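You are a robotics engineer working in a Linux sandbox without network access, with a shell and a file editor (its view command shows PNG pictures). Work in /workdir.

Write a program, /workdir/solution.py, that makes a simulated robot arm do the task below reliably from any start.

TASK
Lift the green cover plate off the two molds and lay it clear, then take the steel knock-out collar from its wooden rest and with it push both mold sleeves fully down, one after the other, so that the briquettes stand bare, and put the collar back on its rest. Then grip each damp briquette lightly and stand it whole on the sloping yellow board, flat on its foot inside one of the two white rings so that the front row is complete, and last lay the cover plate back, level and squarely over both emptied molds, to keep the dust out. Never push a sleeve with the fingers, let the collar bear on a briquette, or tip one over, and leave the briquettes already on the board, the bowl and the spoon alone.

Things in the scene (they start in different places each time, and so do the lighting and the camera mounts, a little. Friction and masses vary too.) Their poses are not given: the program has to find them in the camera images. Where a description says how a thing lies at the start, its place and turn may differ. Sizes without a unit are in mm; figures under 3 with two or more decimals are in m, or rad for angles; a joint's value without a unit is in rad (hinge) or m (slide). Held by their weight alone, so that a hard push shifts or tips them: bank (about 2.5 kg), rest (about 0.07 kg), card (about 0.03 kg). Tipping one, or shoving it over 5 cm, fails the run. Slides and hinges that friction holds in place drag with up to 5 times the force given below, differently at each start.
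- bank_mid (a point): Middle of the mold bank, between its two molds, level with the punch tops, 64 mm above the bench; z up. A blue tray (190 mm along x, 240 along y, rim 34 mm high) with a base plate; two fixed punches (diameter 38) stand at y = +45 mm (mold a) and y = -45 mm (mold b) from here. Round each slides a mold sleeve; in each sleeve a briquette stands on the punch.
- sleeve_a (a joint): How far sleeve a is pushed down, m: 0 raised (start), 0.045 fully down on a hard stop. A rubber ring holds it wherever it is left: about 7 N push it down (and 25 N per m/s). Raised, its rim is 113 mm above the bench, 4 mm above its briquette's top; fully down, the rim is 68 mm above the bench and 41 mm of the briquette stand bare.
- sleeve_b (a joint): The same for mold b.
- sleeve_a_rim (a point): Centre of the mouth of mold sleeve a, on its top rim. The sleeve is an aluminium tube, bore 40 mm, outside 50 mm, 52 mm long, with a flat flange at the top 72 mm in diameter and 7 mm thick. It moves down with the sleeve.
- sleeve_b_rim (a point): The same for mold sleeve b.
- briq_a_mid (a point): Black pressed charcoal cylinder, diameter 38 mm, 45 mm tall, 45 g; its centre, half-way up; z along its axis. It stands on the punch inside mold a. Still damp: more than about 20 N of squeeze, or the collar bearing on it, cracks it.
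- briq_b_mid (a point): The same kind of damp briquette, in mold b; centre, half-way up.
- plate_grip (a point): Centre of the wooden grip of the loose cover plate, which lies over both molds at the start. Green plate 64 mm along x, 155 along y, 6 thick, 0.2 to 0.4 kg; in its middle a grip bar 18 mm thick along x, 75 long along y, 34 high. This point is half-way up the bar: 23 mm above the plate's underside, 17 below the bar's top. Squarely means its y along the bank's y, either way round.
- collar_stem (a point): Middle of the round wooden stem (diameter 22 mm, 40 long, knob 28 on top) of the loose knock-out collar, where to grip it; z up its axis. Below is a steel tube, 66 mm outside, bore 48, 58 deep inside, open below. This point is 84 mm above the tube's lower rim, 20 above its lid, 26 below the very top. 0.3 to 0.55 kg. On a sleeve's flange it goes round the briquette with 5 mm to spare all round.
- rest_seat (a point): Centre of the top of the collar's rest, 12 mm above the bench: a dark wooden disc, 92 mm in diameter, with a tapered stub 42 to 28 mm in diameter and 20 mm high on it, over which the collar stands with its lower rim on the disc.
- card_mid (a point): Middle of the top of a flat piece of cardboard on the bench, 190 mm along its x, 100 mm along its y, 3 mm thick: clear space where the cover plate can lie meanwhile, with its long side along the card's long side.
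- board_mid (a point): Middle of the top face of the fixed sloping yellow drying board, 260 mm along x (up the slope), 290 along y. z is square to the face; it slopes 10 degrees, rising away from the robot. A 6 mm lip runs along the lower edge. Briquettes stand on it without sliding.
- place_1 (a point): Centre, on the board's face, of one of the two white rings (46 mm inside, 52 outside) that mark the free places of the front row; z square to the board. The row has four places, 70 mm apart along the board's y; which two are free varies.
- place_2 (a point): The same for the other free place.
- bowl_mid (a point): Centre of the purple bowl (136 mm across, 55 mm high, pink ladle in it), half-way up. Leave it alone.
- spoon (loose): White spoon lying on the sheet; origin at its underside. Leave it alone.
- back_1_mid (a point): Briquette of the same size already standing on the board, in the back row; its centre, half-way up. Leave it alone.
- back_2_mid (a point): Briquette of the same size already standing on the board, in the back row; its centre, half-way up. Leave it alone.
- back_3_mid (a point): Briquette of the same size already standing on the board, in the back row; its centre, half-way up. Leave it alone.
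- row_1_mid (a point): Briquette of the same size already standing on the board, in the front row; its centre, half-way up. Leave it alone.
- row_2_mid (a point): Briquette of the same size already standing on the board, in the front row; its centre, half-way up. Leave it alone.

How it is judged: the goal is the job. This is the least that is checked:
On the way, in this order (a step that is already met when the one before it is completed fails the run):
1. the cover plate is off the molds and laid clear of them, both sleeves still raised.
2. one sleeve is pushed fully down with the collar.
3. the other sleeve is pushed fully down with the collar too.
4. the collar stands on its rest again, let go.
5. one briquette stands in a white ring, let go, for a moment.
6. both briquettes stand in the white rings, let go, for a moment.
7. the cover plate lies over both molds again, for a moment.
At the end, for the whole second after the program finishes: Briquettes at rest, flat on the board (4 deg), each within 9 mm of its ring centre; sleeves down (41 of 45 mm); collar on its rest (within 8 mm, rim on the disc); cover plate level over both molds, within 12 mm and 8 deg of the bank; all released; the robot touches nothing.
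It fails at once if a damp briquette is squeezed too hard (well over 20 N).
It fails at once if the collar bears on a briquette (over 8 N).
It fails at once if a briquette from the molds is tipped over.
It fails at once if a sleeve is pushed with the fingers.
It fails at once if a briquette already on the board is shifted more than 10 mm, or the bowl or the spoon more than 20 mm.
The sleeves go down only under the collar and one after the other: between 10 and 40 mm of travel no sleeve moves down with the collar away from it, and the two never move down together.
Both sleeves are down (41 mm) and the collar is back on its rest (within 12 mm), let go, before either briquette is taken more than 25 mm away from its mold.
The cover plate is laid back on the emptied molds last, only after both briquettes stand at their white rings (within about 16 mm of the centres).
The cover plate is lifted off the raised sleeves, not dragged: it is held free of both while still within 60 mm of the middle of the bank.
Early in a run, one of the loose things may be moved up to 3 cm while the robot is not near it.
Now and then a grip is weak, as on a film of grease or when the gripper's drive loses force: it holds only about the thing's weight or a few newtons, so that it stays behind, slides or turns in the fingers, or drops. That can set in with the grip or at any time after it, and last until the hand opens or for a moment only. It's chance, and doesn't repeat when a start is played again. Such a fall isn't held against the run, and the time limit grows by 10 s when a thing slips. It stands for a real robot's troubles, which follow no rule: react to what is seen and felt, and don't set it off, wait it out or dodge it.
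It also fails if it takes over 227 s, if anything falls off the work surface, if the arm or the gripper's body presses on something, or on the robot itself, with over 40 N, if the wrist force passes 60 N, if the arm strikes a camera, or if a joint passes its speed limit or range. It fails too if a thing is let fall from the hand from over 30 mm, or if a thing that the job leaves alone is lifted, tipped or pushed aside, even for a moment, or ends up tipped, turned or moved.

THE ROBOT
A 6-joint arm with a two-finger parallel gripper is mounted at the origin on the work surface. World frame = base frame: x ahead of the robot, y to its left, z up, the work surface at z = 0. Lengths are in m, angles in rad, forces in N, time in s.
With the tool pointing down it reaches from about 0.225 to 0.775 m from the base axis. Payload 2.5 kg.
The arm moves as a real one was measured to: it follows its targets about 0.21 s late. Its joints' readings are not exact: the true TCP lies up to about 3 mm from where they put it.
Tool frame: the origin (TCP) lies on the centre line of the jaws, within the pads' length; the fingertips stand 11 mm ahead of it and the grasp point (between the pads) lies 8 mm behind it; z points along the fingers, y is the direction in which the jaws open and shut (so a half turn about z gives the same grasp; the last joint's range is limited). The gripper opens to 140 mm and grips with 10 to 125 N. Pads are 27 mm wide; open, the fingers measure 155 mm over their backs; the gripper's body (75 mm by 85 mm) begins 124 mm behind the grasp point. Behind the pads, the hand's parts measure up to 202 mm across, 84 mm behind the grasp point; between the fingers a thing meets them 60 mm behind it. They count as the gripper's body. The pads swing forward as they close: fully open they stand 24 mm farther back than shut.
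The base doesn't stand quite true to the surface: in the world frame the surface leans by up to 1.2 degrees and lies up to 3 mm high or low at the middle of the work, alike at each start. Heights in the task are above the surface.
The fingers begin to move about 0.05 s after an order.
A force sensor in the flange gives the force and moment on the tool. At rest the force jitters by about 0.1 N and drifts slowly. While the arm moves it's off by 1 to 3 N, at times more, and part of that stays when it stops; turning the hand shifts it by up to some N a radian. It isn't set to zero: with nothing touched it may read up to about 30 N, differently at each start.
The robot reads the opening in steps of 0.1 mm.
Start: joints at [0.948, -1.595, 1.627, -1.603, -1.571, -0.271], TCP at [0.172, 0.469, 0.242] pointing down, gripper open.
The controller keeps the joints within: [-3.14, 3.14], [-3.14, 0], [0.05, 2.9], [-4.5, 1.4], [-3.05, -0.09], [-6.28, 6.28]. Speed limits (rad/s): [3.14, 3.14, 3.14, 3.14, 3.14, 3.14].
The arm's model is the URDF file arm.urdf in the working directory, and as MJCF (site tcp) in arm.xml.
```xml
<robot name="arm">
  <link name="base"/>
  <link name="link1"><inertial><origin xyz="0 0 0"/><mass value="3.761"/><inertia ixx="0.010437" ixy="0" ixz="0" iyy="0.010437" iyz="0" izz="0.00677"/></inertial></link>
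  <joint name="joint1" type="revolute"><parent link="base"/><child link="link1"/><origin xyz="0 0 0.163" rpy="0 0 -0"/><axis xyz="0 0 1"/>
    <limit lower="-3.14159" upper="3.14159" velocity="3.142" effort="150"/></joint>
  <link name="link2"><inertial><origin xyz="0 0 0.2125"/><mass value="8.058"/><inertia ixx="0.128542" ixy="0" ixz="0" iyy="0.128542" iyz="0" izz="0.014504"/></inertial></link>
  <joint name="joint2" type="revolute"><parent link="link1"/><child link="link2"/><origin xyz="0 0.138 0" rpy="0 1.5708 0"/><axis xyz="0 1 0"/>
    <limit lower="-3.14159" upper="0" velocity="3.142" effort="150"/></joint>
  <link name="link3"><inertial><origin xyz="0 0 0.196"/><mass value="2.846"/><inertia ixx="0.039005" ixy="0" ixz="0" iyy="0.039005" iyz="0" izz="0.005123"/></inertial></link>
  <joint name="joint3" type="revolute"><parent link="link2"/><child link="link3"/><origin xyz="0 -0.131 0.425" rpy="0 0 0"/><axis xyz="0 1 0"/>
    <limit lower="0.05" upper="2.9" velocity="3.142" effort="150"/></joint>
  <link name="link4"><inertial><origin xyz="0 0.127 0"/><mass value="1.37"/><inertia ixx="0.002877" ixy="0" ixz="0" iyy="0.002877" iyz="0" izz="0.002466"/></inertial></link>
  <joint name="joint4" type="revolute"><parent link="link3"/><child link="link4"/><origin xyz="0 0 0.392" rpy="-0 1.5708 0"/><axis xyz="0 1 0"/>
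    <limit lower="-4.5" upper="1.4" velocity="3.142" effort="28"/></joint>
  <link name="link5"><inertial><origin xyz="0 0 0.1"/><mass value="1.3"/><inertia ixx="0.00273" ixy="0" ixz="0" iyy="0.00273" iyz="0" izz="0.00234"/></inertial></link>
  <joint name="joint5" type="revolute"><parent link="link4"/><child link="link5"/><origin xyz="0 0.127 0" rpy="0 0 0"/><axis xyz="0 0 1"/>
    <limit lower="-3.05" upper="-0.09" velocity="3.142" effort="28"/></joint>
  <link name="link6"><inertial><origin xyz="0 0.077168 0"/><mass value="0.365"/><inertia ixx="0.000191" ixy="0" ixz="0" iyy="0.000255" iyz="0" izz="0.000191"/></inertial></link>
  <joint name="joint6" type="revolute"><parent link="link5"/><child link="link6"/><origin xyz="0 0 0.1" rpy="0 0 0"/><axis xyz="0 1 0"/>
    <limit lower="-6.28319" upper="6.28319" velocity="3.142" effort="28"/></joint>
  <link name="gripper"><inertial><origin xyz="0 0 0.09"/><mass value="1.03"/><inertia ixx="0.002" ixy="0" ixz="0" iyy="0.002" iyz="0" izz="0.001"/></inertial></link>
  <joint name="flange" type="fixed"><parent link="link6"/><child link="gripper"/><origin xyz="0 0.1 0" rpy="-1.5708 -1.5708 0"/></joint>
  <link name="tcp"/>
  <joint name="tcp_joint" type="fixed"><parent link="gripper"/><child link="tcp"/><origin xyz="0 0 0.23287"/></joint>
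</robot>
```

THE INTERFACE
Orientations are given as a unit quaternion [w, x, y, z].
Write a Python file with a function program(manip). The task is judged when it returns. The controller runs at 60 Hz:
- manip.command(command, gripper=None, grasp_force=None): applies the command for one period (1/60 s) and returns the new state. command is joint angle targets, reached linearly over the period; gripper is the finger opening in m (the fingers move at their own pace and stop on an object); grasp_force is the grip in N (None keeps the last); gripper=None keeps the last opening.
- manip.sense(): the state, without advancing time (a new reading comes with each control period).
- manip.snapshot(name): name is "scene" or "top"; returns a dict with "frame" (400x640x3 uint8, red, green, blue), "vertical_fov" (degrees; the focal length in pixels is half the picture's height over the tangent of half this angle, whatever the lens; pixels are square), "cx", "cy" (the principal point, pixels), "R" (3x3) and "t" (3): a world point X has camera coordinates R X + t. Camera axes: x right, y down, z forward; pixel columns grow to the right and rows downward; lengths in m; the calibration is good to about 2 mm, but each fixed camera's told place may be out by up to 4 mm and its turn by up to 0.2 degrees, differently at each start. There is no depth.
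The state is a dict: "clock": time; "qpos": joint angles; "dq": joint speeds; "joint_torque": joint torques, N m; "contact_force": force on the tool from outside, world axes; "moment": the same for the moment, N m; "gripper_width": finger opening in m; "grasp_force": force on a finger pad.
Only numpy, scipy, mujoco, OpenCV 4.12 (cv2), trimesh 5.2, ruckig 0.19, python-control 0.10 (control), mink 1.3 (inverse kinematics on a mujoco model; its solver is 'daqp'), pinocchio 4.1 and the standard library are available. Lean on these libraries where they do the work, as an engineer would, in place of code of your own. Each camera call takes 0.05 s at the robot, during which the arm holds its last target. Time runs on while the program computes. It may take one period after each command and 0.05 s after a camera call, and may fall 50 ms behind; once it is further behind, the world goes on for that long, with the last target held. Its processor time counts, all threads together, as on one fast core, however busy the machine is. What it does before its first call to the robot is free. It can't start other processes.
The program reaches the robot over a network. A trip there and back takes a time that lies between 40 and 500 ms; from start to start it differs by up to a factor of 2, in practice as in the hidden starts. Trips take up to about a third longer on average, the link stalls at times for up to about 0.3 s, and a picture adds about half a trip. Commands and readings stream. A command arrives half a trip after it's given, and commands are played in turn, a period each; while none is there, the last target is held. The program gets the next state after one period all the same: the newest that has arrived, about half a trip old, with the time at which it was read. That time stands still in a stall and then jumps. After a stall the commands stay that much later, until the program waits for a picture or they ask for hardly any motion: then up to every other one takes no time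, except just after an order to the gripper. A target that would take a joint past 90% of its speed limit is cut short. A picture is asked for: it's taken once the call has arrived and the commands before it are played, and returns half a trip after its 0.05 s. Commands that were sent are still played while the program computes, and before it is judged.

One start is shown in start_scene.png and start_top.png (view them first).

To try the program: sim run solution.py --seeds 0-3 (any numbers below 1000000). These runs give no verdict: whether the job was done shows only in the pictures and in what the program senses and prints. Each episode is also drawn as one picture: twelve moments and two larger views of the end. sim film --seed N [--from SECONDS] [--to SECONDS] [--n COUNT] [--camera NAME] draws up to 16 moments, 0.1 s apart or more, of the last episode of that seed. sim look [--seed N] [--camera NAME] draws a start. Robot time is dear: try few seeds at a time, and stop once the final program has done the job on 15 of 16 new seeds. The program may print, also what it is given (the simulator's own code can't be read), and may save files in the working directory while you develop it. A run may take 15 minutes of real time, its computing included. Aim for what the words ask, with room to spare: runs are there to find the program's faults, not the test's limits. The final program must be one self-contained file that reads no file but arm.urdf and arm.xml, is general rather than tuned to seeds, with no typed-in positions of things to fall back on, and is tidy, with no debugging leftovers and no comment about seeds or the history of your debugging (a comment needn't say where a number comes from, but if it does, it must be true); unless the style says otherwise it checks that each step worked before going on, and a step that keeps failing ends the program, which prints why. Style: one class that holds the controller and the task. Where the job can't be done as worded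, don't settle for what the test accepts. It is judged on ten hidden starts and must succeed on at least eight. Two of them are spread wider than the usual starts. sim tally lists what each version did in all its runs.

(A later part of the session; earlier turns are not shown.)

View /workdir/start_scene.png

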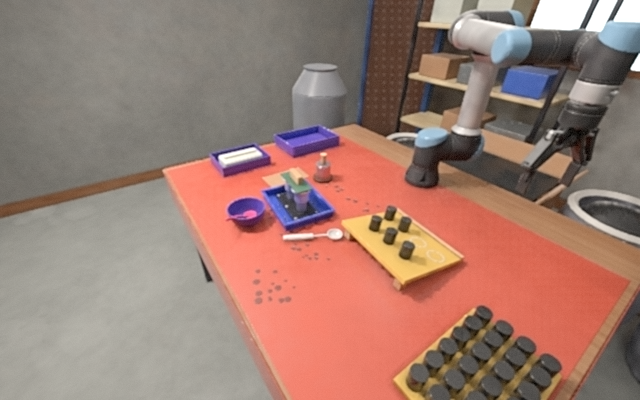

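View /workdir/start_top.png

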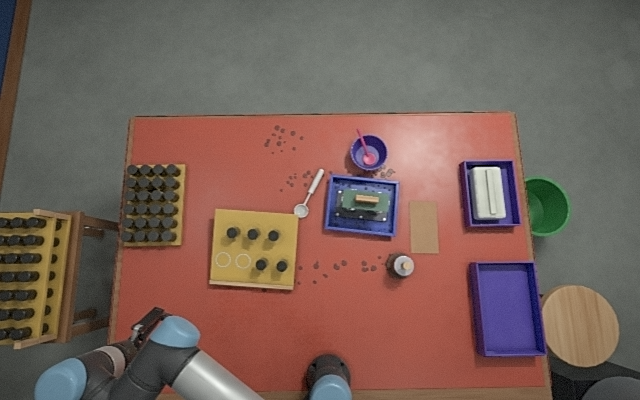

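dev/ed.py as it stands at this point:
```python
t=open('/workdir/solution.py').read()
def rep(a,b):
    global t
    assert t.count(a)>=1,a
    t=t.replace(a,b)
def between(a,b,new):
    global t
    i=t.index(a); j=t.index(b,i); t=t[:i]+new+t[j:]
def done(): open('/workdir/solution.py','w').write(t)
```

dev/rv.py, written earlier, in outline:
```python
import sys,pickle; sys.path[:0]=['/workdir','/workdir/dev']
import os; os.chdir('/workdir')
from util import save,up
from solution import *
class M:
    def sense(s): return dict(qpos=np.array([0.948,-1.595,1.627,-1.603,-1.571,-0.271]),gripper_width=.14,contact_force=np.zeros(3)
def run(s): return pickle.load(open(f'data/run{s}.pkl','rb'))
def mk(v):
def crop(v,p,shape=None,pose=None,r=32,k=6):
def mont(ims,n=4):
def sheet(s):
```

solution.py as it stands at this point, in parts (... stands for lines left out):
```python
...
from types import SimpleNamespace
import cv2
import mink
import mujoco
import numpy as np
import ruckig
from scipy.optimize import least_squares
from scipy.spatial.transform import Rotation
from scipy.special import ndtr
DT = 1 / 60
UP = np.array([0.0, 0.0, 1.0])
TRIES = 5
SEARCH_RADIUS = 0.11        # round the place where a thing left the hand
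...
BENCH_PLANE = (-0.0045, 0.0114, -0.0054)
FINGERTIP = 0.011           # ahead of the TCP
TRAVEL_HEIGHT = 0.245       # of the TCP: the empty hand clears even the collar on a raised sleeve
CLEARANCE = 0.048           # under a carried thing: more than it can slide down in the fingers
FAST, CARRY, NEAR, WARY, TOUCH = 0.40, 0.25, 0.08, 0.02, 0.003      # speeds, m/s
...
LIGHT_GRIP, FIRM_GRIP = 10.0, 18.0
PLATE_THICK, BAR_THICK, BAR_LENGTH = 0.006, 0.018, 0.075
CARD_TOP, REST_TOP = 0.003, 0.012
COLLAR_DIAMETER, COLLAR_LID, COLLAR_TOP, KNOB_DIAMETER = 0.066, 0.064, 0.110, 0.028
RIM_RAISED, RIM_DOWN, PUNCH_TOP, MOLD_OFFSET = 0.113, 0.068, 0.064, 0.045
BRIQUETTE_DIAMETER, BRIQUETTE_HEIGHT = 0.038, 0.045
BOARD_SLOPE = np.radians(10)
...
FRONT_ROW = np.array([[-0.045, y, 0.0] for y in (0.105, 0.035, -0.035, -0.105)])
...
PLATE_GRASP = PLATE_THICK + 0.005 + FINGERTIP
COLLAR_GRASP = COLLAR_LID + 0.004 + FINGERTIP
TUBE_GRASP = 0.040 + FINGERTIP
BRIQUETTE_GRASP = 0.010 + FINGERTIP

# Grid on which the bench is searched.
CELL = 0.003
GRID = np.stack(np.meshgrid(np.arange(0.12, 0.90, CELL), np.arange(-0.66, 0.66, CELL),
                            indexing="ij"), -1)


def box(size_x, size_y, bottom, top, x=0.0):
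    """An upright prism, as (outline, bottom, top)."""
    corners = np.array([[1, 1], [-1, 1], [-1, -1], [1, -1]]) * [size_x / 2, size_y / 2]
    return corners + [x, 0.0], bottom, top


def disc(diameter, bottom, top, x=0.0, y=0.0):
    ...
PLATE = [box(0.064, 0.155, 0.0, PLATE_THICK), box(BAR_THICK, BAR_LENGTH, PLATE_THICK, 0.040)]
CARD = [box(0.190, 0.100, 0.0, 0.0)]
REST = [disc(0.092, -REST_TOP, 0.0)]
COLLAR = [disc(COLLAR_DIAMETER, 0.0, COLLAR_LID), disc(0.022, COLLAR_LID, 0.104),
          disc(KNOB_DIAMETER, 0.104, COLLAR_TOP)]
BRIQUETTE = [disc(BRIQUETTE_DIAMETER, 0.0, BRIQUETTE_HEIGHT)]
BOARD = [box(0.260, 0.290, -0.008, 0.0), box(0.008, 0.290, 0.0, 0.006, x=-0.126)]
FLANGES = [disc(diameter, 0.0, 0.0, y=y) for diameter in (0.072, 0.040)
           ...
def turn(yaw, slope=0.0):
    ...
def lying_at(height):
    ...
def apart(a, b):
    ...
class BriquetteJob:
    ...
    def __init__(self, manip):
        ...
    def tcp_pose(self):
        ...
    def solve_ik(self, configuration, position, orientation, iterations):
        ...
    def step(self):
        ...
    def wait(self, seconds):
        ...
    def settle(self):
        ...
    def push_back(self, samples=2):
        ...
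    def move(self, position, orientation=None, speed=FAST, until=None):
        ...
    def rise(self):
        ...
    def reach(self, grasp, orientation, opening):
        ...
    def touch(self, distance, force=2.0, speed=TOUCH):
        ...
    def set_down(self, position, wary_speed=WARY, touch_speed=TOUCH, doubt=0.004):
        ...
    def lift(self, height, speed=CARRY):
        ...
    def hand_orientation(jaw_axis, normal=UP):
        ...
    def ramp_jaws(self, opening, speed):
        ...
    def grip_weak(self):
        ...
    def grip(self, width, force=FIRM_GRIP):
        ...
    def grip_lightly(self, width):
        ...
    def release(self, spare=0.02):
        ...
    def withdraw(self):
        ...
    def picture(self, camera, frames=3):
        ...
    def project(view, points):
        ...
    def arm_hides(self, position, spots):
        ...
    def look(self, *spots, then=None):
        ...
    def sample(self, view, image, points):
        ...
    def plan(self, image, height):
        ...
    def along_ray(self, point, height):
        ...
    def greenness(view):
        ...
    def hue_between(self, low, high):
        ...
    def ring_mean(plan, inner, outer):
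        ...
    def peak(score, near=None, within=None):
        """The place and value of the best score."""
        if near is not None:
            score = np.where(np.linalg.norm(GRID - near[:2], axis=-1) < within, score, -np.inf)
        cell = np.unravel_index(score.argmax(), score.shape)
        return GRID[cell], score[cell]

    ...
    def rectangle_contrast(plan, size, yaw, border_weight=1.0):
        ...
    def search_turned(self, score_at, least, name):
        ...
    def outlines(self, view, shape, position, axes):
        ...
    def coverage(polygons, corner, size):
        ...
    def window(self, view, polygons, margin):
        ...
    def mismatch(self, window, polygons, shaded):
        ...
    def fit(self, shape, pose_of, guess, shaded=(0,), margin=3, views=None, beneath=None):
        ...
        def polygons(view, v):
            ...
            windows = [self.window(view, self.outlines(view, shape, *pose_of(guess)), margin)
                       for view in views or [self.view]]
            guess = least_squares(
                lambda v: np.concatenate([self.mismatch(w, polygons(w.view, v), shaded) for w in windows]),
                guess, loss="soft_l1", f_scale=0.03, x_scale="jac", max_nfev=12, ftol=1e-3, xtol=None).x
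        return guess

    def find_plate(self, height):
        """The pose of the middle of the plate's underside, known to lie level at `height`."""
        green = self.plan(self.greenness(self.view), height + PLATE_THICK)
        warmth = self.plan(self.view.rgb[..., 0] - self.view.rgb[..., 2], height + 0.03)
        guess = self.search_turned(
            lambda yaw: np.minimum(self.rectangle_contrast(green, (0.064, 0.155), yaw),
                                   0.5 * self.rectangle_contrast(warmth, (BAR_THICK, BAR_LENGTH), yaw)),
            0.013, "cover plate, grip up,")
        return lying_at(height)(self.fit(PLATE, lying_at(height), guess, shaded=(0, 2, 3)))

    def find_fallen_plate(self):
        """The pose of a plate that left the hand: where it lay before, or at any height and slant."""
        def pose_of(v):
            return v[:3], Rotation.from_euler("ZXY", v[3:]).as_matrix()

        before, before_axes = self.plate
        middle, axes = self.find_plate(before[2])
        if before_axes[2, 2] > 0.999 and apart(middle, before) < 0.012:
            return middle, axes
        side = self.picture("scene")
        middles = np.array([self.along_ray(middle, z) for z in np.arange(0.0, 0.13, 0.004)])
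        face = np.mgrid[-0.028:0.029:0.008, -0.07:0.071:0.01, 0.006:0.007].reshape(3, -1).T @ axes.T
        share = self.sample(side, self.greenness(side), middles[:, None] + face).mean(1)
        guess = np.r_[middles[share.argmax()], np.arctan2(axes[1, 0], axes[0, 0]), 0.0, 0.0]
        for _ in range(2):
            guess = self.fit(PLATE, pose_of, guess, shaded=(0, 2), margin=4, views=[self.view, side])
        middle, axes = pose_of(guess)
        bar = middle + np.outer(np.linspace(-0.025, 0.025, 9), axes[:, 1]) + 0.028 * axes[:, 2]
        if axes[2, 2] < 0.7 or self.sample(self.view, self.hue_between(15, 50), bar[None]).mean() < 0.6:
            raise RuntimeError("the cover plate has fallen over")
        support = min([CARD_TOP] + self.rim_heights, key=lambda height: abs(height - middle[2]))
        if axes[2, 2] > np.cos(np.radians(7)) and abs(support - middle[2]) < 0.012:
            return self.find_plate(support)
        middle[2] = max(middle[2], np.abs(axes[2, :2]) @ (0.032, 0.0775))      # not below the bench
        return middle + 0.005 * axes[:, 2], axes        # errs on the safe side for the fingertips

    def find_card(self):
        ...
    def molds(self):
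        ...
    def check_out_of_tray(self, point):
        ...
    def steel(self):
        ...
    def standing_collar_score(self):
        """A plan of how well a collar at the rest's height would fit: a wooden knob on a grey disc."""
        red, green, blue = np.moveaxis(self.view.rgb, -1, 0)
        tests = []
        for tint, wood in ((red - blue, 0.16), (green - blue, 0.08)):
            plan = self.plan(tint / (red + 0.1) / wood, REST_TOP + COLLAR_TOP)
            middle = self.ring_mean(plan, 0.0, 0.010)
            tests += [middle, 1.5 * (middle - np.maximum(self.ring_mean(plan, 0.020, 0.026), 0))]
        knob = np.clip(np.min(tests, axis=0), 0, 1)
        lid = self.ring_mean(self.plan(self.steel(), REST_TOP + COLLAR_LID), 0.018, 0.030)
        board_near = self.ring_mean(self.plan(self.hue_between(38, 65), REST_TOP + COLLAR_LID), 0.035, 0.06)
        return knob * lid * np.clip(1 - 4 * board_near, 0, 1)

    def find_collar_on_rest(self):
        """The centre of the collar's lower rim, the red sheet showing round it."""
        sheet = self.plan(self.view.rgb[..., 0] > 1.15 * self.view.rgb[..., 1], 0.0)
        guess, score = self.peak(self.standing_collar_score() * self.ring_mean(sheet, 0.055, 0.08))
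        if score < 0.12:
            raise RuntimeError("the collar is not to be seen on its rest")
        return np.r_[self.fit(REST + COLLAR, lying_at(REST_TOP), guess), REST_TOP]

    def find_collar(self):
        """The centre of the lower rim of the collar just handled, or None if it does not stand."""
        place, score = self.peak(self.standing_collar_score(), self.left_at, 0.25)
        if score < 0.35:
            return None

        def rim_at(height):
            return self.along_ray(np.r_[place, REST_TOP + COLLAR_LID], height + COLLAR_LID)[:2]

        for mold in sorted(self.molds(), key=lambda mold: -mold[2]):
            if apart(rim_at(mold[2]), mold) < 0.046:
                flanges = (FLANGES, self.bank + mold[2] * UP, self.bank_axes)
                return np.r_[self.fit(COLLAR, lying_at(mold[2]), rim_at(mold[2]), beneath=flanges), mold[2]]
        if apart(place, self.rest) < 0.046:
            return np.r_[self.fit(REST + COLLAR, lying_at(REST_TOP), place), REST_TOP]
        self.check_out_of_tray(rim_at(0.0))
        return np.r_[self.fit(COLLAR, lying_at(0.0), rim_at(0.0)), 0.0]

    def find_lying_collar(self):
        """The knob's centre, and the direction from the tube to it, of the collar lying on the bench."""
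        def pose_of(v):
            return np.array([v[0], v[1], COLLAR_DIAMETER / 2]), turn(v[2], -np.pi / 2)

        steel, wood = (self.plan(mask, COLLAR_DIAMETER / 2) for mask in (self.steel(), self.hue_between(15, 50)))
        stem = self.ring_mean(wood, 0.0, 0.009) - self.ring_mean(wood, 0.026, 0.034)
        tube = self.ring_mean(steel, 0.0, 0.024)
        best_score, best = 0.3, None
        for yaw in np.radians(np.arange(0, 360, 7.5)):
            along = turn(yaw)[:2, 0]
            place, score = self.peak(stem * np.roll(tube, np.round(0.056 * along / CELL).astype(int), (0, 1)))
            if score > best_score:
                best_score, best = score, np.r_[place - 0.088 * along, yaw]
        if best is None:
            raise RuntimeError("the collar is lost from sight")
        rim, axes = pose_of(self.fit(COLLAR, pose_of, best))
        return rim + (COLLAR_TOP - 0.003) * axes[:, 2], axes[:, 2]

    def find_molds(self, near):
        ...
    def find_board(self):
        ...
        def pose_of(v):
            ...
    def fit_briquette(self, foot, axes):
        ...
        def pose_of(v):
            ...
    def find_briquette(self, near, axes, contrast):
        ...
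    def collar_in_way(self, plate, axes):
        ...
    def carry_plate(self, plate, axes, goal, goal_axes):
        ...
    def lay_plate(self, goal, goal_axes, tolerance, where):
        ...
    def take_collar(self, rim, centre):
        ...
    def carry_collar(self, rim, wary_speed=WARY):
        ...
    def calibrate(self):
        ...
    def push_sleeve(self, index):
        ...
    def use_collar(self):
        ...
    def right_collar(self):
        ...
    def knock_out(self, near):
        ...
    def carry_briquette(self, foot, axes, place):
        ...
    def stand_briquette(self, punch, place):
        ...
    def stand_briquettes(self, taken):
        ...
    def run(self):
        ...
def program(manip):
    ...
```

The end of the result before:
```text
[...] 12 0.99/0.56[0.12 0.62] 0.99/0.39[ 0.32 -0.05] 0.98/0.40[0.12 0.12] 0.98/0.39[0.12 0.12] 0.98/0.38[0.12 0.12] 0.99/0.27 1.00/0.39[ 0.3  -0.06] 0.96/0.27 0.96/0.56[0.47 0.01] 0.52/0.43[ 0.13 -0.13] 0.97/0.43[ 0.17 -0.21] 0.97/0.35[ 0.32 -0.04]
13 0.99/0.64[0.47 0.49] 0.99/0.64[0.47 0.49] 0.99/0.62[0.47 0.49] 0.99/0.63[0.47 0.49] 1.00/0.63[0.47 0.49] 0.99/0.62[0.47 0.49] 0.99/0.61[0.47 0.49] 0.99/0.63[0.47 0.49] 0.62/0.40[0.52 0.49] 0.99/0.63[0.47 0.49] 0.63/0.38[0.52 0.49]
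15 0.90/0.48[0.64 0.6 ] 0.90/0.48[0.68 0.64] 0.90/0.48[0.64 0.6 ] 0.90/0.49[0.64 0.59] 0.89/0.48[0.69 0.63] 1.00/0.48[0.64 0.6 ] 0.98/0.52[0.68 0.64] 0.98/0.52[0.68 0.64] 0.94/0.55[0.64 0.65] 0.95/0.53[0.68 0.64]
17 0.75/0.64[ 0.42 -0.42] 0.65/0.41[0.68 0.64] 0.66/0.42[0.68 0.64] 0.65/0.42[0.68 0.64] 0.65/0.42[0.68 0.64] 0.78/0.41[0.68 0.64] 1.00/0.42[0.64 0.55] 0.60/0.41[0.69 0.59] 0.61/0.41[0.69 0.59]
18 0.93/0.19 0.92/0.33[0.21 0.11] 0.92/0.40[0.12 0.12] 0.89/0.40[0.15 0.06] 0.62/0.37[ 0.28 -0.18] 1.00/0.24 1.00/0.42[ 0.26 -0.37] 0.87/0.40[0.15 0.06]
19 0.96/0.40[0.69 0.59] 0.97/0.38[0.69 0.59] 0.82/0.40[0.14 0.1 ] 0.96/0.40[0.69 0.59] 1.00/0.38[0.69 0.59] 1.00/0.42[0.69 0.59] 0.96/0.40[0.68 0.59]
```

```bash
cd /workdir/dev; python3 - <<'E'
from ed import *
rep('''        sheet = self.plan(self.view.rgb[..., 0] > 1.15 * self.view.rgb[..., 1], 0.0)
        guess, score = self.peak(self.standing_collar_score() * self.ring_mean(sheet, 0.055, 0.08))
''','''        red, green, blue = np.moveaxis(self.view.rgb, -1, 0)
        sheet = self.plan(red - green > np.maximum(0.1 * red, 1.5 * (green - blue)), 0.0)
        guess, score = self.peak(self.standing_collar_score() * self.ring_mean(sheet, 0.055, 0.09))
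''')
rep('''        place, score = self.peak(self.standing_collar_score(), self.left_at, 0.25)
        if score < 0.35:
            return None
''','''        scores = self.standing_collar_score()
        for within, least in ((0.05, 0.35), (0.25, 0.7)):
            place, score = self.peak(scores, self.left_at, within)
            if score > least:
                break
        else:
            return None
''')
rep("best_score, best = 0.3, None","best_score, best = 0.5, None")
rep('''        """The place and value of the best score."""
        if near is not None:
            score = np.where(np.linalg.norm(GRID - near[:2], axis=-1) < within, score, -np.inf)
''','''        """The place and value of the best score within reach, and `within` this of `near`."""
        allowed = IN_REACH if near is None else np.linalg.norm(GRID - near[:2], axis=-1) < within
        score = np.where(allowed, score, -np.inf)
''')
rep('"""The place and value of the best score within reach, and `within` this of `near`."""','"""The place and value of the best score `within` this of `near`, or else within reach."""')
rep('''indexing="ij"), -1)
''','''indexing="ij"), -1)
IN_REACH = np.abs(np.linalg.norm(GRID, axis=-1) - 0.52) < 0.31
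''')
done()
E
OMP_NUM_THREADS=1 python3 t9.py "(7,8,12,13,15,17,18,19,20)" | grep -e '!!' -e on_rest
python3 - <<'E'
from rv import *
for s,t,la in((18,38,[.476,-.258,.04]),):
    r=run(s); J.__dict__.update(r['attrs']); V=list(map(mk,r['views'])); J.plate=[e[2] for e in r['ev'] if e[1]=='find_plate'][-1]
    J.view=min(V,key=lambda v:abs(v.t-t)); J.left_at=np.array(la); print(J.find_collar(),J.find_lying_collar())
E
cat ../solution.py
```

```text
17 find_board 0: 0.3(0.862) 0.3(0.872) 0.3(0.791) 0.2(0.846) !!37.8(0.653) 0.4(0.898) 0.5(0.746)
15 find_collar 0.07: !!27.3(0.985) 1.4(0.804) !!27.3(0.939) !!27.5(0.917) !!27.8(0.985) 1.4(0.765) !!27.3(0.963)
15 find_collar 0.0: 0.0(0.887) 0.0(0.898) 0.1(0.727) 0.2(0.769) 0.3(0.887) 0.1(0.673) !!64.9(0.482)
7 find_collar_on_rest 0: 0.0(0.498) 0.0(0.382) 0.0(0.534) 0.1(0.471) 0.0(0.485) !!173.9(0.407) 0.0(0.629)
8 find_collar_on_rest 0: 0.1(0.978) 0.0(0.870) 0.1(0.831) 0.2(0.982) 0.4(0.519) 0.0(0.830) 0.0(0.542)
12 find_collar_on_rest 0: 0.0(0.978) 0.0(0.920) 0.0(0.815) 0.2(0.959) 0.3(0.985) 0.1(0.807) 0.1(0.693)
13 find_collar_on_rest 0: 0.0(0.989) 0.0(0.941) 0.0(0.920) 0.0(0.982) 0.0(0.990) 0.0(0.805) 0.0(0.764)
15 find_collar_on_rest 0: 0.0(0.794) 0.1(0.710) 0.1(0.682) 0.2(0.724) 0.3(0.778) 0.1(0.576) 0.1(0.574)
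17 find_collar_on_rest 0: 0.0(0.560) !!942.4(0.376) 0.0(0.563) !!942.9(0.497) 0.0(0.537) !!210.1(0.455) 0.0(0.590)
18 find_collar_on_rest 0: 0.0(0.768) 0.1(0.591) 0.0(0.617) 0.1(0.700) 0.3(0.587) 0.0(0.542) 0.1(0.466)
19 find_collar_on_rest 0: 0.0(0.933) 0.0(0.888) 0.0(0.868) 0.1(0.940) 1.0(0.754) 0.0(0.816) 0.1(0.823)
20 find_collar_on_rest 0: 0.0(0.787) 0.0(0.644) 0.1(0.690) 0.1(0.691) 0.2(0.819) !!273.4(0.508) 0.1(0.676)
12 find_plate 0.07: 2.2(0.071) 2.3(0.057) 2.3(0.053) !!3.2(0.028) 2.0(0.096) 2.0(0.072) 0.2(0.060)
20 find_plate 0.0: !!5.0(0.040) !!5.0(0.032) !!5.0(0.030) !!5.0(0.016) !!455.0(0.053) !!5.0(0.047) !!199.2(0.036)
None (array([ 0.22, -0.07,  0.03]), array([ 1.  , -0.04,  0.  ]))
"""Knock two charcoal briquettes out of their molds and stand them on the drying board.

All poses are in the bench frame: z is the height above the work surface.  Things are found by a
colour search in the top camera, then by fitting a rendering of their known shape to the picture.
The camera is tied to the arm by standing the collar on a raised sleeve and looking at it there.
Heights that matter are found by touch.
"""
from types import SimpleNamespace

import cv2
import mink
import mujoco
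import numpy as np
import ruckig
from scipy.optimize import least_squares
from scipy.spatial.transform import Rotation
from scipy.special import ndtr

DT = 1 / 60
UP = np.array([0.0, 0.0, 1.0])
TRIES = 5
SEARCH_RADIUS = 0.11        # round the place where a thing left the hand

# The work surface in the base frame, z = a + b x + c y, as probed with the fingertips.
BENCH_PLANE = (-0.0045, 0.0114, -0.0054)
FINGERTIP = 0.011           # ahead of the TCP
TRAVEL_HEIGHT = 0.245       # of the TCP: the empty hand clears even the collar on a raised sleeve
CLEARANCE = 0.048           # under a carried thing: more than it can slide down in the fingers
FAST, CARRY, NEAR, WARY, TOUCH = 0.40, 0.25, 0.08, 0.02, 0.003      # speeds, m/s
# Grips, N.  Both are light enough that a thing set down too early just slides in the pads.
LIGHT_GRIP, FIRM_GRIP = 10.0, 18.0

PLATE_THICK, BAR_THICK, BAR_LENGTH = 0.006, 0.018, 0.075
CARD_TOP, REST_TOP = 0.003, 0.012
COLLAR_DIAMETER, COLLAR_LID, COLLAR_TOP, KNOB_DIAMETER = 0.066, 0.064, 0.110, 0.028
RIM_RAISED, RIM_DOWN, PUNCH_TOP, MOLD_OFFSET = 0.113, 0.068, 0.064, 0.045
BRIQUETTE_DIAMETER, BRIQUETTE_HEIGHT = 0.038, 0.045
BOARD_SLOPE = np.radians(10)
# The front row in the board's own frame; its distance from the middle is measured from pictures.
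FRONT_ROW = np.array([[-0.045, y, 0.0] for y in (0.105, 0.035, -0.035, -0.105)])

# Height of the TCP above the underside of each thing when it is gripped.
PLATE_GRASP = PLATE_THICK + 0.005 + FINGERTIP
COLLAR_GRASP = COLLAR_LID + 0.004 + FINGERTIP
TUBE_GRASP = 0.040 + FINGERTIP
BRIQUETTE_GRASP = 0.010 + FINGERTIP

# Grid on which the bench is searched.
CELL = 0.003
GRID = np.stack(np.meshgrid(np.arange(0.12, 0.90, CELL), np.arange(-0.66, 0.66, CELL),
                            indexing="ij"), -1)
IN_REACH = np.abs(np.linalg.norm(GRID, axis=-1) - 0.52) < 0.31


def box(size_x, size_y, bottom, top, x=0.0):
    """An upright prism, as (outline, bottom, top)."""
    corners = np.array([[1, 1], [-1, 1], [-1, -1], [1, -1]]) * [size_x / 2, size_y / 2]
    return corners + [x, 0.0], bottom, top


def disc(diameter, bottom, top, x=0.0, y=0.0):
    """An upright cylinder, as (outline, bottom, top)."""
    angles = np.arange(20) * np.pi / 10
    return np.c_[np.cos(angles), np.sin(angles)] * diameter / 2 + [x, y], bottom, top


# Shapes, listed from the bottom up.
PLATE = [box(0.064, 0.155, 0.0, PLATE_THICK), box(BAR_THICK, BAR_LENGTH, PLATE_THICK, 0.040)]
CARD = [box(0.190, 0.100, 0.0, 0.0)]
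REST = [disc(0.092, -REST_TOP, 0.0)]
COLLAR = [disc(COLLAR_DIAMETER, 0.0, COLLAR_LID), disc(0.022, COLLAR_LID, 0.104),
          disc(KNOB_DIAMETER, 0.104, COLLAR_TOP)]
BRIQUETTE = [disc(BRIQUETTE_DIAMETER, 0.0, BRIQUETTE_HEIGHT)]
BOARD = [box(0.260, 0.290, -0.008, 0.0), box(0.008, 0.290, 0.0, 0.006, x=-0.126)]
FLANGES = [disc(diameter, 0.0, 0.0, y=y) for diameter in (0.072, 0.040)
           for y in (MOLD_OFFSET, -MOLD_OFFSET)]


def turn(yaw, slope=0.0):
    """A frame turned about the vertical, its x axis rising by `slope`."""
    return Rotation.from_euler("ZY", [yaw, -slope]).as_matrix()


def lying_at(height):
    """Maps (x, y) or (x, y, yaw) to the pose of a thing that lies level at `height`."""
    return lambda v: (np.array([v[0], v[1], height]), turn(v[2] if len(v) > 2 else 0.0))


def apart(a, b):
    """The horizontal distance between two points."""
    return np.linalg.norm(a[:2] - b[:2])


class BriquetteJob:
    """The arm's controller, the perception and the task.

    An InterruptedError means that a grip failed: the step looks again and retries.
    A RuntimeError ends the job."""

    def __init__(self, manip):
        cv2.setNumThreads(1)
        self.manip = manip
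        model = mujoco.MjModel.from_xml_path("arm.xml")
        self.commanded = mink.Configuration(model)
        self.scratch = mink.Configuration(model)
        self.ik_task = mink.FrameTask("tcp", "site", position_cost=1.0, orientation_cost=1.0)
        self.ik_limits = [mink.ConfigurationLimit(model)]
        height, slope_x, slope_y = BENCH_PLANE
        self.bench_origin = height * UP
        self.bench_axes = Rotation.from_rotvec([slope_y, -slope_x, 0.0]).as_matrix()

        self.camera_shift = np.zeros(3)     # correction of the top camera's place
        self.calibrated = False
        self.view = None                    # the latest top picture
        self.plate = None                   # its position and axes, as last seen
        self.bank = self.bank_axes = self.board = self.board_axes = self.rest = None
        self.rim_heights, self.pushed = [RIM_RAISED, RIM_RAISED], [False, False]

        self.state = manip.sense()
        self.commanded.update(self.state["qpos"])
        self.position, self.orientation = self.tcp_pose()
        self.opening, self.grip_force = self.state["gripper_width"], FIRM_GRIP
        self.forces = [self.state["contact_force"]]
        self.held_width = None              # the opening while a thing is in the hand
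        self.left_at = None                 # where to look for the thing last handled

    # ------------------------------------------------------------------ arm and gripper

    def tcp_pose(self):
        """The TCP's position and orientation according to the joint readings."""
        self.scratch.update(self.state["qpos"])
        pose = self.scratch.get_transform_frame_to_world("tcp", "site")
        return (self.bench_axes.T @ (pose.translation() - self.bench_origin),
                self.bench_axes.T @ pose.rotation().as_matrix())

    def solve_ik(self, configuration, position, orientation, iterations):
        self.ik_task.set_target(mink.SE3.from_rotation_and_translation(
            mink.SO3.from_matrix(self.bench_axes @ orientation),
            self.bench_origin + self.bench_axes @ position))
        for _ in range(iterations):
            configuration.integrate_inplace(mink.solve_ik(
                configuration, [self.ik_task], 1.0, "daqp", damping=1e-6, limits=self.ik_limits), 1.0)

    def step(self):
        """Sends the present target for one control period, and watches the thing in the hand."""
        self.solve_ik(self.commanded, self.position, self.orientation, 2)
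        if np.linalg.norm(self.ik_task.compute_error(self.commanded)) > 0.003:
            raise RuntimeError("a pose is out of the arm's reach")
        self.state = self.manip.command(self.commanded.q, self.opening, self.grip_force)
        self.forces = self.forces[-29:] + [self.state["contact_force"]]
        if self.held_width is not None:
            self.left_at = np.r_[self.tcp_pose()[0][:2], 0.04]
            if self.state["gripper_width"] < self.held_width - 0.004:
                self.held_width = None
                raise InterruptedError("it slid out of the fingers")

    def wait(self, seconds):
        for _ in range(round(seconds / DT)):
            self.step()

    def settle(self):
        """Waits until the arm has caught up with its target."""
        for _ in range(90):
            self.step()
            if np.abs(self.state["qpos"] - self.commanded.q).max() < 6e-4:
                break
        self.wait(0.1)

    def push_back(self, samples=2):
        """The force against the fingers' direction, sensor offset included."""
        return -np.mean(self.forces[-samples:], axis=0) @ self.bench_axes @ self.orientation[:, 2]

    def move(self, position, orientation=None, speed=FAST, until=None):
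        """Moves on a straight line.  Returns True if `until()` cut the move short."""
        start, start_orientation = self.position, self.orientation
        if orientation is None:
            orientation = start_orientation
        swing = Rotation.from_matrix(orientation @ start_orientation.T).as_rotvec()
        length = max(np.linalg.norm(position - start), 0.22 * np.linalg.norm(swing), 1e-6)
        request, profile = ruckig.InputParameter(1), ruckig.Trajectory(1)
        request.target_position, request.max_velocity = [length], [speed]
        request.max_acceleration, request.max_jerk = [1.0], [8.0]
        ruckig.Ruckig(1).calculate(request, profile)
        for time in np.arange(DT, profile.duration + DT, DT):
            share = profile.at_time(min(time, profile.duration))[0][0] / length
            self.position = start + share * (position - start)
            self.orientation = Rotation.from_rotvec(share * swing).as_matrix() @ start_orientation
            self.step()
            if until is not None and until():
                return True
        return False

    def rise(self):
        if self.position[2] < TRAVEL_HEIGHT:
            self.move(np.r_[self.position[:2], TRAVEL_HEIGHT])

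    def reach(self, grasp, orientation, opening):
        """Brings the empty hand to `grasp`: up, across, and in along the fingers."""
        self.rise()
        self.opening, self.left_at = opening, grasp
        ready = grasp - 0.06 * orientation[:, 2]
        self.move(np.r_[ready[:2], max(ready[2], TRAVEL_HEIGHT)], orientation)
        self.move(ready)
        self.move(grasp, speed=0.15)
        self.settle()

    def touch(self, distance, force=2.0, speed=TOUCH):
        """Creeps ahead until the force has grown by `force`, and stops just there.

        Returns False if nothing was met within `distance`."""
        limit = self.push_back(6) + force
        ahead = self.orientation[:, 2]
        if not self.move(self.position + distance * ahead, speed=speed,
                         until=lambda: self.push_back() > limit):
            return False
        self.position = self.position - ahead * ((self.position - self.tcp_pose()[0]) @ ahead + 2e-4)
        self.wait(0.3)
        return True

    def set_down(self, position, wary_speed=WARY, touch_speed=TOUCH, doubt=0.004):
        """Lowers the held thing until it stands, expected with the TCP at `position` +- `doubt`.

        The clearance above that is felt through too, since the thing may hang low."""
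        ahead = self.orientation[:, 2]
        wary = np.clip((position - self.position) @ ahead - doubt, 0.0, CLEARANCE)
        self.move(position - (doubt + wary) * ahead, speed=CARRY)
        self.settle()
        if self.touch(wary, 3.5, wary_speed):
            self.move(self.position - 0.002 * ahead, speed=WARY)
        loaded = self.push_back(6)
        self.settle()
        if self.push_back(6) < loaded + 2.5:
            self.touch(2 * doubt + 0.008, 1.5, touch_speed)

    def lift(self, height, speed=CARRY):
        """Lifts the held thing straight up.  If the grip is felt to weaken, puts it back instead."""
        start = self.position
        if (self.move(start + 0.012 * UP, speed=0.05, until=self.grip_weak)
                or self.move(np.r_[start[:2], height], speed=speed, until=self.grip_weak)):
            self.set_down(start)
            raise InterruptedError("the grip went weak")

    @staticmethod
    def hand_orientation(jaw_axis, normal=UP):
        """Fingers against `normal`, jaws along `jaw_axis`, the way round that cannot wind up joint 6."""
        jaw_axis = jaw_axis if jaw_axis[0] + jaw_axis[1] >= 0 else -jaw_axis
        return np.column_stack([np.cross(jaw_axis, -normal), jaw_axis, -normal])

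    def ramp_jaws(self, opening, speed):
        for self.opening in np.linspace(self.opening, opening,
                                        int(abs(opening - self.opening) / speed / DT) + 2):
            self.step()

    def grip_weak(self):
        return self.state["grasp_force"] < 0.8 * self.grip_force

    def grip(self, width, force=FIRM_GRIP):
        """Closes on a thing `width` wide and checks that it is held."""
        self.grip_force = force
        self.ramp_jaws(min(self.opening, width + 0.016), 0.15)
        self.ramp_jaws(width - 0.012, 0.05)
        self.wait(0.3)
        if abs(self.state["gripper_width"] - width) > 0.004 or self.grip_weak():
            raise InterruptedError("the jaws did not take hold")
        self.held_width = self.state["gripper_width"]

    def grip_lightly(self, width):
        """Like grip, but slowly, and the hand gives way to the pad that meets the thing first."""
        self.grip_force = LIGHT_GRIP
        self.ramp_jaws(width + 0.008, 0.06)
        free, across = np.mean(self.forces[-6:], axis=0), self.orientation[:, 1]
        for self.opening in np.linspace(self.opening, width - 0.004, round(1.4 / DT)):
            side_force = (self.forces[-1] - free) @ self.bench_axes @ across
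            if abs(side_force) > 1.5:
                self.position = self.position + np.clip(4e-4 * side_force, -0.002, 0.002) * DT * across
            self.step()
        self.grip(width, LIGHT_GRIP)

    def release(self, spare=0.02):
        """Opens the jaws, gently at first, by `spare`."""
        self.held_width = None
        width = self.state["gripper_width"]
        self.opening = max(self.opening, width - 0.002)
        self.ramp_jaws(width + 0.006, 0.04)
        self.ramp_jaws(width + spare, 0.15)
        self.wait(0.2)

    def withdraw(self):
< truncated lines 304-585 >
...      flanges = (FLANGES, self.bank + mold[2] * UP, self.bank_axes)
                return np.r_[self.fit(COLLAR, lying_at(mold[2]), rim_at(mold[2]), beneath=flanges), mold[2]]
        if apart(place, self.rest) < 0.046:
            return np.r_[self.fit(REST + COLLAR, lying_at(REST_TOP), place), REST_TOP]
        self.check_out_of_tray(rim_at(0.0))
        return np.r_[self.fit(COLLAR, lying_at(0.0), rim_at(0.0)), 0.0]

    def find_lying_collar(self):
        """The knob's centre, and the direction from the tube to it, of the collar lying on the bench."""
        def pose_of(v):
            return np.array([v[0], v[1], COLLAR_DIAMETER / 2]), turn(v[2], -np.pi / 2)

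        steel, wood = (self.plan(mask, COLLAR_DIAMETER / 2) for mask in (self.steel(), self.hue_between(15, 50)))
        stem = self.ring_mean(wood, 0.0, 0.009) - self.ring_mean(wood, 0.026, 0.034)
        tube = self.ring_mean(steel, 0.0, 0.024)
        best_score, best = 0.5, None
        for yaw in np.radians(np.arange(0, 360, 7.5)):
            along = turn(yaw)[:2, 0]
            place, score = self.peak(stem * np.roll(tube, np.round(0.056 * along / CELL).astype(int), (0, 1)))
            if score > best_score:
                best_score, best = score, np.r_[place - 0.088 * along, yaw]
        if best is None:
            raise RuntimeError("the collar is lost from sight")
        rim, axes = pose_of(self.fit(COLLAR, pose_of, best))
        return rim + (COLLAR_TOP - 0.003) * axes[:, 2], axes[:, 2]

    def find_molds(self, near):
        """The bank's pose on the bench, from the two bright flanges of the raised sleeves."""
        light = self.plan(self.view.rgb.min(-1), RIM_RAISED)
        flange = self.ring_mean(light, 0.022, 0.034)
        score = flange - np.maximum(self.ring_mean(light, 0.0, 0.017), self.ring_mean(light, 0.039, 0.048))
        first, _ = self.peak(score, near, 0.10)
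        spaced = np.abs(np.linalg.norm(GRID - first, axis=-1) - 2 * MOLD_OFFSET) < 0.008
        second, contrast = self.peak(np.where(spaced, score, -np.inf))
        if contrast < 0.05:
            raise RuntimeError("the two raised sleeves are not to be seen")
        along = (first - second) * np.sign(first[1] - second[1])
        guess = np.r_[(first + second) / 2, np.arctan2(-along[0], along[1])]
        return lying_at(0.0)(self.fit(FLANGES, lying_at(RIM_RAISED), guess))

    def find_board(self):
        """The board's pose: its height from both cameras, the rest from the top one."""
        def pose_of(v):
            return v[:3], turn(v[3], BOARD_SLOPE)

        rise = 0.260 * np.sin(BOARD_SLOPE)
        yellow = self.plan(self.hue_between(27, 65), rise)
        x, y, yaw = self.search_turned(lambda yaw: self.rectangle_contrast(yellow, (0.256, 0.290), yaw, 0.5),
                                       0.35, "board")
        pose = self.fit(BOARD, pose_of, [x, y, rise, yaw], shaded=(0, 2), margin=5,
                        views=[self.view, self.picture("scene")])
        x, y, yaw = self.fit(BOARD, lambda v: pose_of(np.insert(v, 2, pose[2])), np.delete(pose, 2),
                             shaded=(0, 2))
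        middle, axes = pose_of(np.array([x, y, pose[2], yaw]))
        row = middle + FRONT_ROW @ axes.T
        red, _, blue = self.sample(self.view, self.view.rgb, (row + 0.035 * axes[:, 2])[None])[0].T
        taken = np.sort(np.argsort(red - blue)[:2])         # charcoal is grey, the board yellow
        middle = middle + np.mean([self.fit_briquette(row[i], axes) - row[i] for i in taken], axis=0)
        return middle, axes, taken

    def fit_briquette(self, foot, axes):
        """The foot of a briquette that stands close to `foot` on a face with these axes."""
        def pose_of(v):
            return foot + axes[:, :2] @ v, axes

        return pose_of(self.fit(BRIQUETTE, pose_of, [0.0, 0.0]))[0]

    def find_briquette(self, near, axes, contrast):
        """The foot of a briquette within 2 cm of `near`, darker than its ground by `contrast`, or None."""
        spot = near + 0.035 * axes[:, 2]
        value = self.plan(self.view.hsv[..., 2], spot[2])
        grey = self.plan(self.view.hsv[..., 1] < 0.35, spot[2])
        darker = 1 - self.ring_mean(value, 0.0, 0.016) / (self.ring_mean(value, 0.024, 0.033) + 0.01)
        place, score = self.peak(darker * self.ring_mean(grey, 0.0, 0.012), spot, 0.02)
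        if score < contrast:
            return None
        return self.fit_briquette(near + axes[:, :2] @ ((place - spot[:2]) @ axes[:2, :2]), axes)

    # ------------------------------------------------------------------ the cover plate

    def collar_in_way(self, plate, axes):
        """Whether jaws across the plate's bar would come too close to the collar."""
        across, along, _ = np.abs((self.rest - plate) @ axes)
        return across < 0.095 and along < min(0.06, across)

    def carry_plate(self, plate, axes, goal, goal_axes):
        """Takes the plate by its bar and lays it at `goal`."""
        side, width = (1, BAR_LENGTH) if self.collar_in_way(plate, axes) else (0, BAR_THICK)
        self.reach(plate + PLATE_GRASP * axes[:, 2], self.hand_orientation(axes[:, side], axes[:, 2]),
                   width + 0.028)
        self.grip(width)
        height = RIM_RAISED + CLEARANCE + PLATE_GRASP
        self.lift(height + 0.08 * np.hypot(*axes[:2, 2]))
        self.move(np.r_[goal[:2], self.position[2]], self.hand_orientation(goal_axes[:, side]), CARRY)
        self.set_down(goal + PLATE_GRASP * UP)

    def lay_plate(self, goal, goal_axes, tolerance, where):
        """Lays the plate at `goal` to within `tolerance`, a (distance, angle)."""
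        plate, _ = self.plate
        self.look((plate, 0.12), then=plate)
        plate, axes = self.plate = self.find_plate(plate[2])
        for _ in range(TRIES):
            try:
                self.carry_plate(plate, axes, goal, goal_axes)
                laid = abs(self.position[2] - PLATE_GRASP - goal[2]) < 0.007
            except InterruptedError as trouble:
                print(f"Cover plate: {trouble}.")
                laid = False
            self.withdraw()
            self.look((self.left_at, 0.11 if laid else SEARCH_RADIUS + 0.05))
            plate, axes = self.plate = self.find_plate(goal[2]) if laid else self.find_fallen_plate()
            if (plate[2] == goal[2] and apart(plate, goal) < tolerance[0]
                    and abs(axes[:, 0] @ goal_axes[:, 1]) < tolerance[1]):
                return
        raise RuntimeError(f"the cover plate could not be laid {where}")

    # ------------------------------------------------------------------ the collar

    def take_collar(self, rim, centre):
        """Grips the collar's stem, if asked after centring its tube with two grips at right angles."""
        orientation = self.hand_orientation(turn(np.radians(-40))[:, 0])
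        if centre:
            self.reach(rim + TUBE_GRASP * UP, self.hand_orientation(turn(np.radians(50))[:, 0]), 0.092)
            self.grip(COLLAR_DIAMETER)
            self.release(0.024)
            self.move(self.position, orientation)
            self.wait(0.2)
            self.grip(COLLAR_DIAMETER)
            self.release(0.008)
            self.move(rim + COLLAR_GRASP * UP, speed=NEAR)
            self.settle()
        else:
            self.reach(rim + COLLAR_GRASP * UP, orientation, 0.055)
        self.grip(KNOB_DIAMETER)

    def carry_collar(self, rim, wary_speed=WARY):
        """Carries the held collar over the molds and lowers it onto `rim`."""
        height = RIM_RAISED + CLEARANCE + COLLAR_GRASP
        self.lift(height, 0.12)
        self.settle()
        self.move(np.r_[rim[:2], height], speed=CARRY)
        self.set_down(rim + COLLAR_GRASP * UP, wary_speed)

    def calibrate(self):
        """Stands the centred collar on a raised sleeve, which bears its weight, and looks at it.

        The offset between where it was put and where it is seen corrects the camera."""
        rim = self.molds()[0]
        self.carry_collar(rim, wary_speed=0.01)
        self.withdraw()
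        self.look((rim, 0.10))
        seen = self.find_collar()
        if seen is None or np.linalg.norm(rim - seen) > 0.014:
            raise InterruptedError("it does not stand where it was put")
        shift = rim - seen
        self.camera_shift, self.calibrated = shift, True
        self.bank, self.board = self.bank + shift, self.board + shift
        self.take_collar(rim, centre=False)

    def push_sleeve(self, index):
        """Pushes a sleeve onto its stop with the held collar."""
        rim = self.molds()[index]
        self.carry_collar(rim)
        top, free = self.position[2], self.push_back(6)
        if top > rim[2] + COLLAR_GRASP + 0.012:
            raise InterruptedError("it has slid down in the fingers")
        nominal = RIM_DOWN + COLLAR_GRASP
        bottom = np.r_[rim[:2], max(nominal, top - (rim[2] - RIM_DOWN))]
        try:
            stopped = self.move(bottom + 0.004 * UP, speed=0.015, until=lambda: self.push_back() > free + 42)
            if not stopped:
                self.move(bottom + 0.002 * UP, speed=TOUCH)
                limit = self.push_back(12) + 5.0
                stopped = self.move(np.r_[rim[:2], nominal - 0.007], speed=0.001,
                                    until=lambda: self.push_back() > limit)
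        finally:
            self.position = np.r_[rim[:2], self.tcp_pose()[0][2] + 0.0005]
            self.rim_heights[index] = max(RIM_DOWN, rim[2] - (top - self.position[2]))
        if not stopped or self.position[2] > bottom[2] + 0.0025:
            raise InterruptedError("the sleeve did not reach its stop")
        self.rim_heights[index] = RIM_DOWN
        self.pushed[index] = True

    def use_collar(self):
        """Does what is left to do with the held collar, and lowers it onto its rest."""
        if not self.calibrated:
            self.calibrate()
        for index in (0, 1):
            if not self.pushed[index]:
                self.push_sleeve(index)
        self.carry_collar(self.rest)

    def right_collar(self):
        """Lifts the lying collar by its knob, so that it swings upright, and stands it on the bench."""
        knob, along = self.find_lying_collar()
        tube = knob - 0.075 * along
        self.check_out_of_tray(knob)
        self.check_out_of_tray(tube)
        self.reach(knob - 0.004 * UP, self.hand_orientation(np.cross(UP, along)), 0.05)
        self.grip(KNOB_DIAMETER, LIGHT_GRIP)
        standing = np.r_[tube[:2], COLLAR_TOP - 0.007]
        self.move(np.r_[knob[:2] - 0.03 * along[:2], standing[2] + 0.015], speed=NEAR)
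        self.move(standing + 0.03 * UP, speed=NEAR)
        self.set_down(standing)

    def knock_out(self, near):
        """Pushes both sleeves of the bank near `near` down and returns the collar to its rest."""
        self.look((self.rest, 0.09), (near, 0.11), then=self.rest)
        collar = self.rest = self.find_collar_on_rest()
        self.bank, self.bank_axes = self.find_molds(near)
        for _ in range(TRIES):
            try:
                if collar is None:
                    self.right_collar()
                else:
                    self.take_collar(collar, centre=collar[2] < RIM_DOWN or not self.calibrated)
                    self.use_collar()
            except InterruptedError as trouble:
                print(f"Collar: {trouble}.")
            self.withdraw()
            self.look((self.left_at, SEARCH_RADIUS))
            collar = self.find_collar()
            if collar is not None and all(self.pushed) and apart(collar, self.rest) < 0.006:
                return
            if collar is not None and not self.calibrated and apart(collar, self.rest) < 0.012:
                self.rest = collar
        raise RuntimeError("the sleeves could not be knocked out and the collar put back")

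    # ------------------------------------------------------------------ the briquettes

    def carry_briquette(self, foot, axes, place):
        """Takes the briquette at `foot` and stands it on `place` on the board."""
        normal = self.board_axes[:, 2]
        self.reach(foot + BRIQUETTE_GRASP * axes[:, 2], self.hand_orientation(axes[:, 0], axes[:, 2]), 0.062)
        self.grip_lightly(BRIQUETTE_DIAMETER)
        height = PUNCH_TOP + BRIQUETTE_HEIGHT + CLEARANCE + BRIQUETTE_GRASP
        self.lift(height)
        self.move(place + normal * (height - place[2]) / normal[2],
                  self.hand_orientation(self.board_axes[:, 0], normal), CARRY)
        self.set_down(place + BRIQUETTE_GRASP * normal, touch_speed=0.002, doubt=0.007)

    def stand_briquette(self, punch, place):
        """Moves the briquette from `punch` into the ring at `place` and checks it there."""
        foot, axes = punch, self.bank_axes
        for _ in range(TRIES):
            try:
                self.carry_briquette(foot, axes, place)
            except InterruptedError as trouble:
                print(f"Briquette: {trouble}.")
            self.withdraw()
            self.look((place, 0.06), (self.left_at, 0.06), then=self.bank)
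            foot, axes = self.find_briquette(place, self.board_axes, 0.15), self.board_axes
            if foot is None:
                self.look((punch, 0.06))
                foot, axes = self.find_briquette(punch, self.bank_axes, 0.3), self.bank_axes
                if foot is None:
                    raise RuntimeError("a briquette has fallen and stands neither at its mold nor at its ring")
                foot = punch if apart(foot, punch) < 0.005 else np.r_[foot[:2], RIM_DOWN]
            elif apart(foot, place) < 0.0065:
                return
        raise RuntimeError("a briquette could not be stood in its ring")

    def stand_briquettes(self, taken):
        """Fills the front row, starting with the mold nearer the board and the farther ring."""
        places = self.board + np.delete(FRONT_ROW, taken, axis=0) @ self.board_axes.T
        for mold, place in zip(sorted(self.molds(), key=lambda mold: apart(mold, self.board)),
                               sorted(places, key=lambda place: -apart(place, self.bank))):
            self.stand_briquette(np.r_[mold[:2], PUNCH_TOP], place)

    # ------------------------------------------------------------------ the job

    def run(self):
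        self.view = self.picture("top")
        over_molds, _ = self.plate = self.find_plate(RIM_RAISED)
        card, card_axes = self.find_card()
        self.rest = self.find_collar_on_rest()
        self.board, self.board_axes, taken = self.find_board()

        self.lay_plate(card, card_axes @ turn(np.pi / 2), (0.02, np.radians(12)), "on the card")
        self.knock_out(over_molds)
        self.stand_briquettes(taken)
        self.lay_plate(self.bank + RIM_DOWN * UP, self.bank_axes, (0.006, np.radians(4)), "over the molds")


def program(manip):
    try:
        BriquetteJob(manip).run()
        print("Job done.")
    except RuntimeError as reason:
        print(f"Stopped: {reason}.")
```

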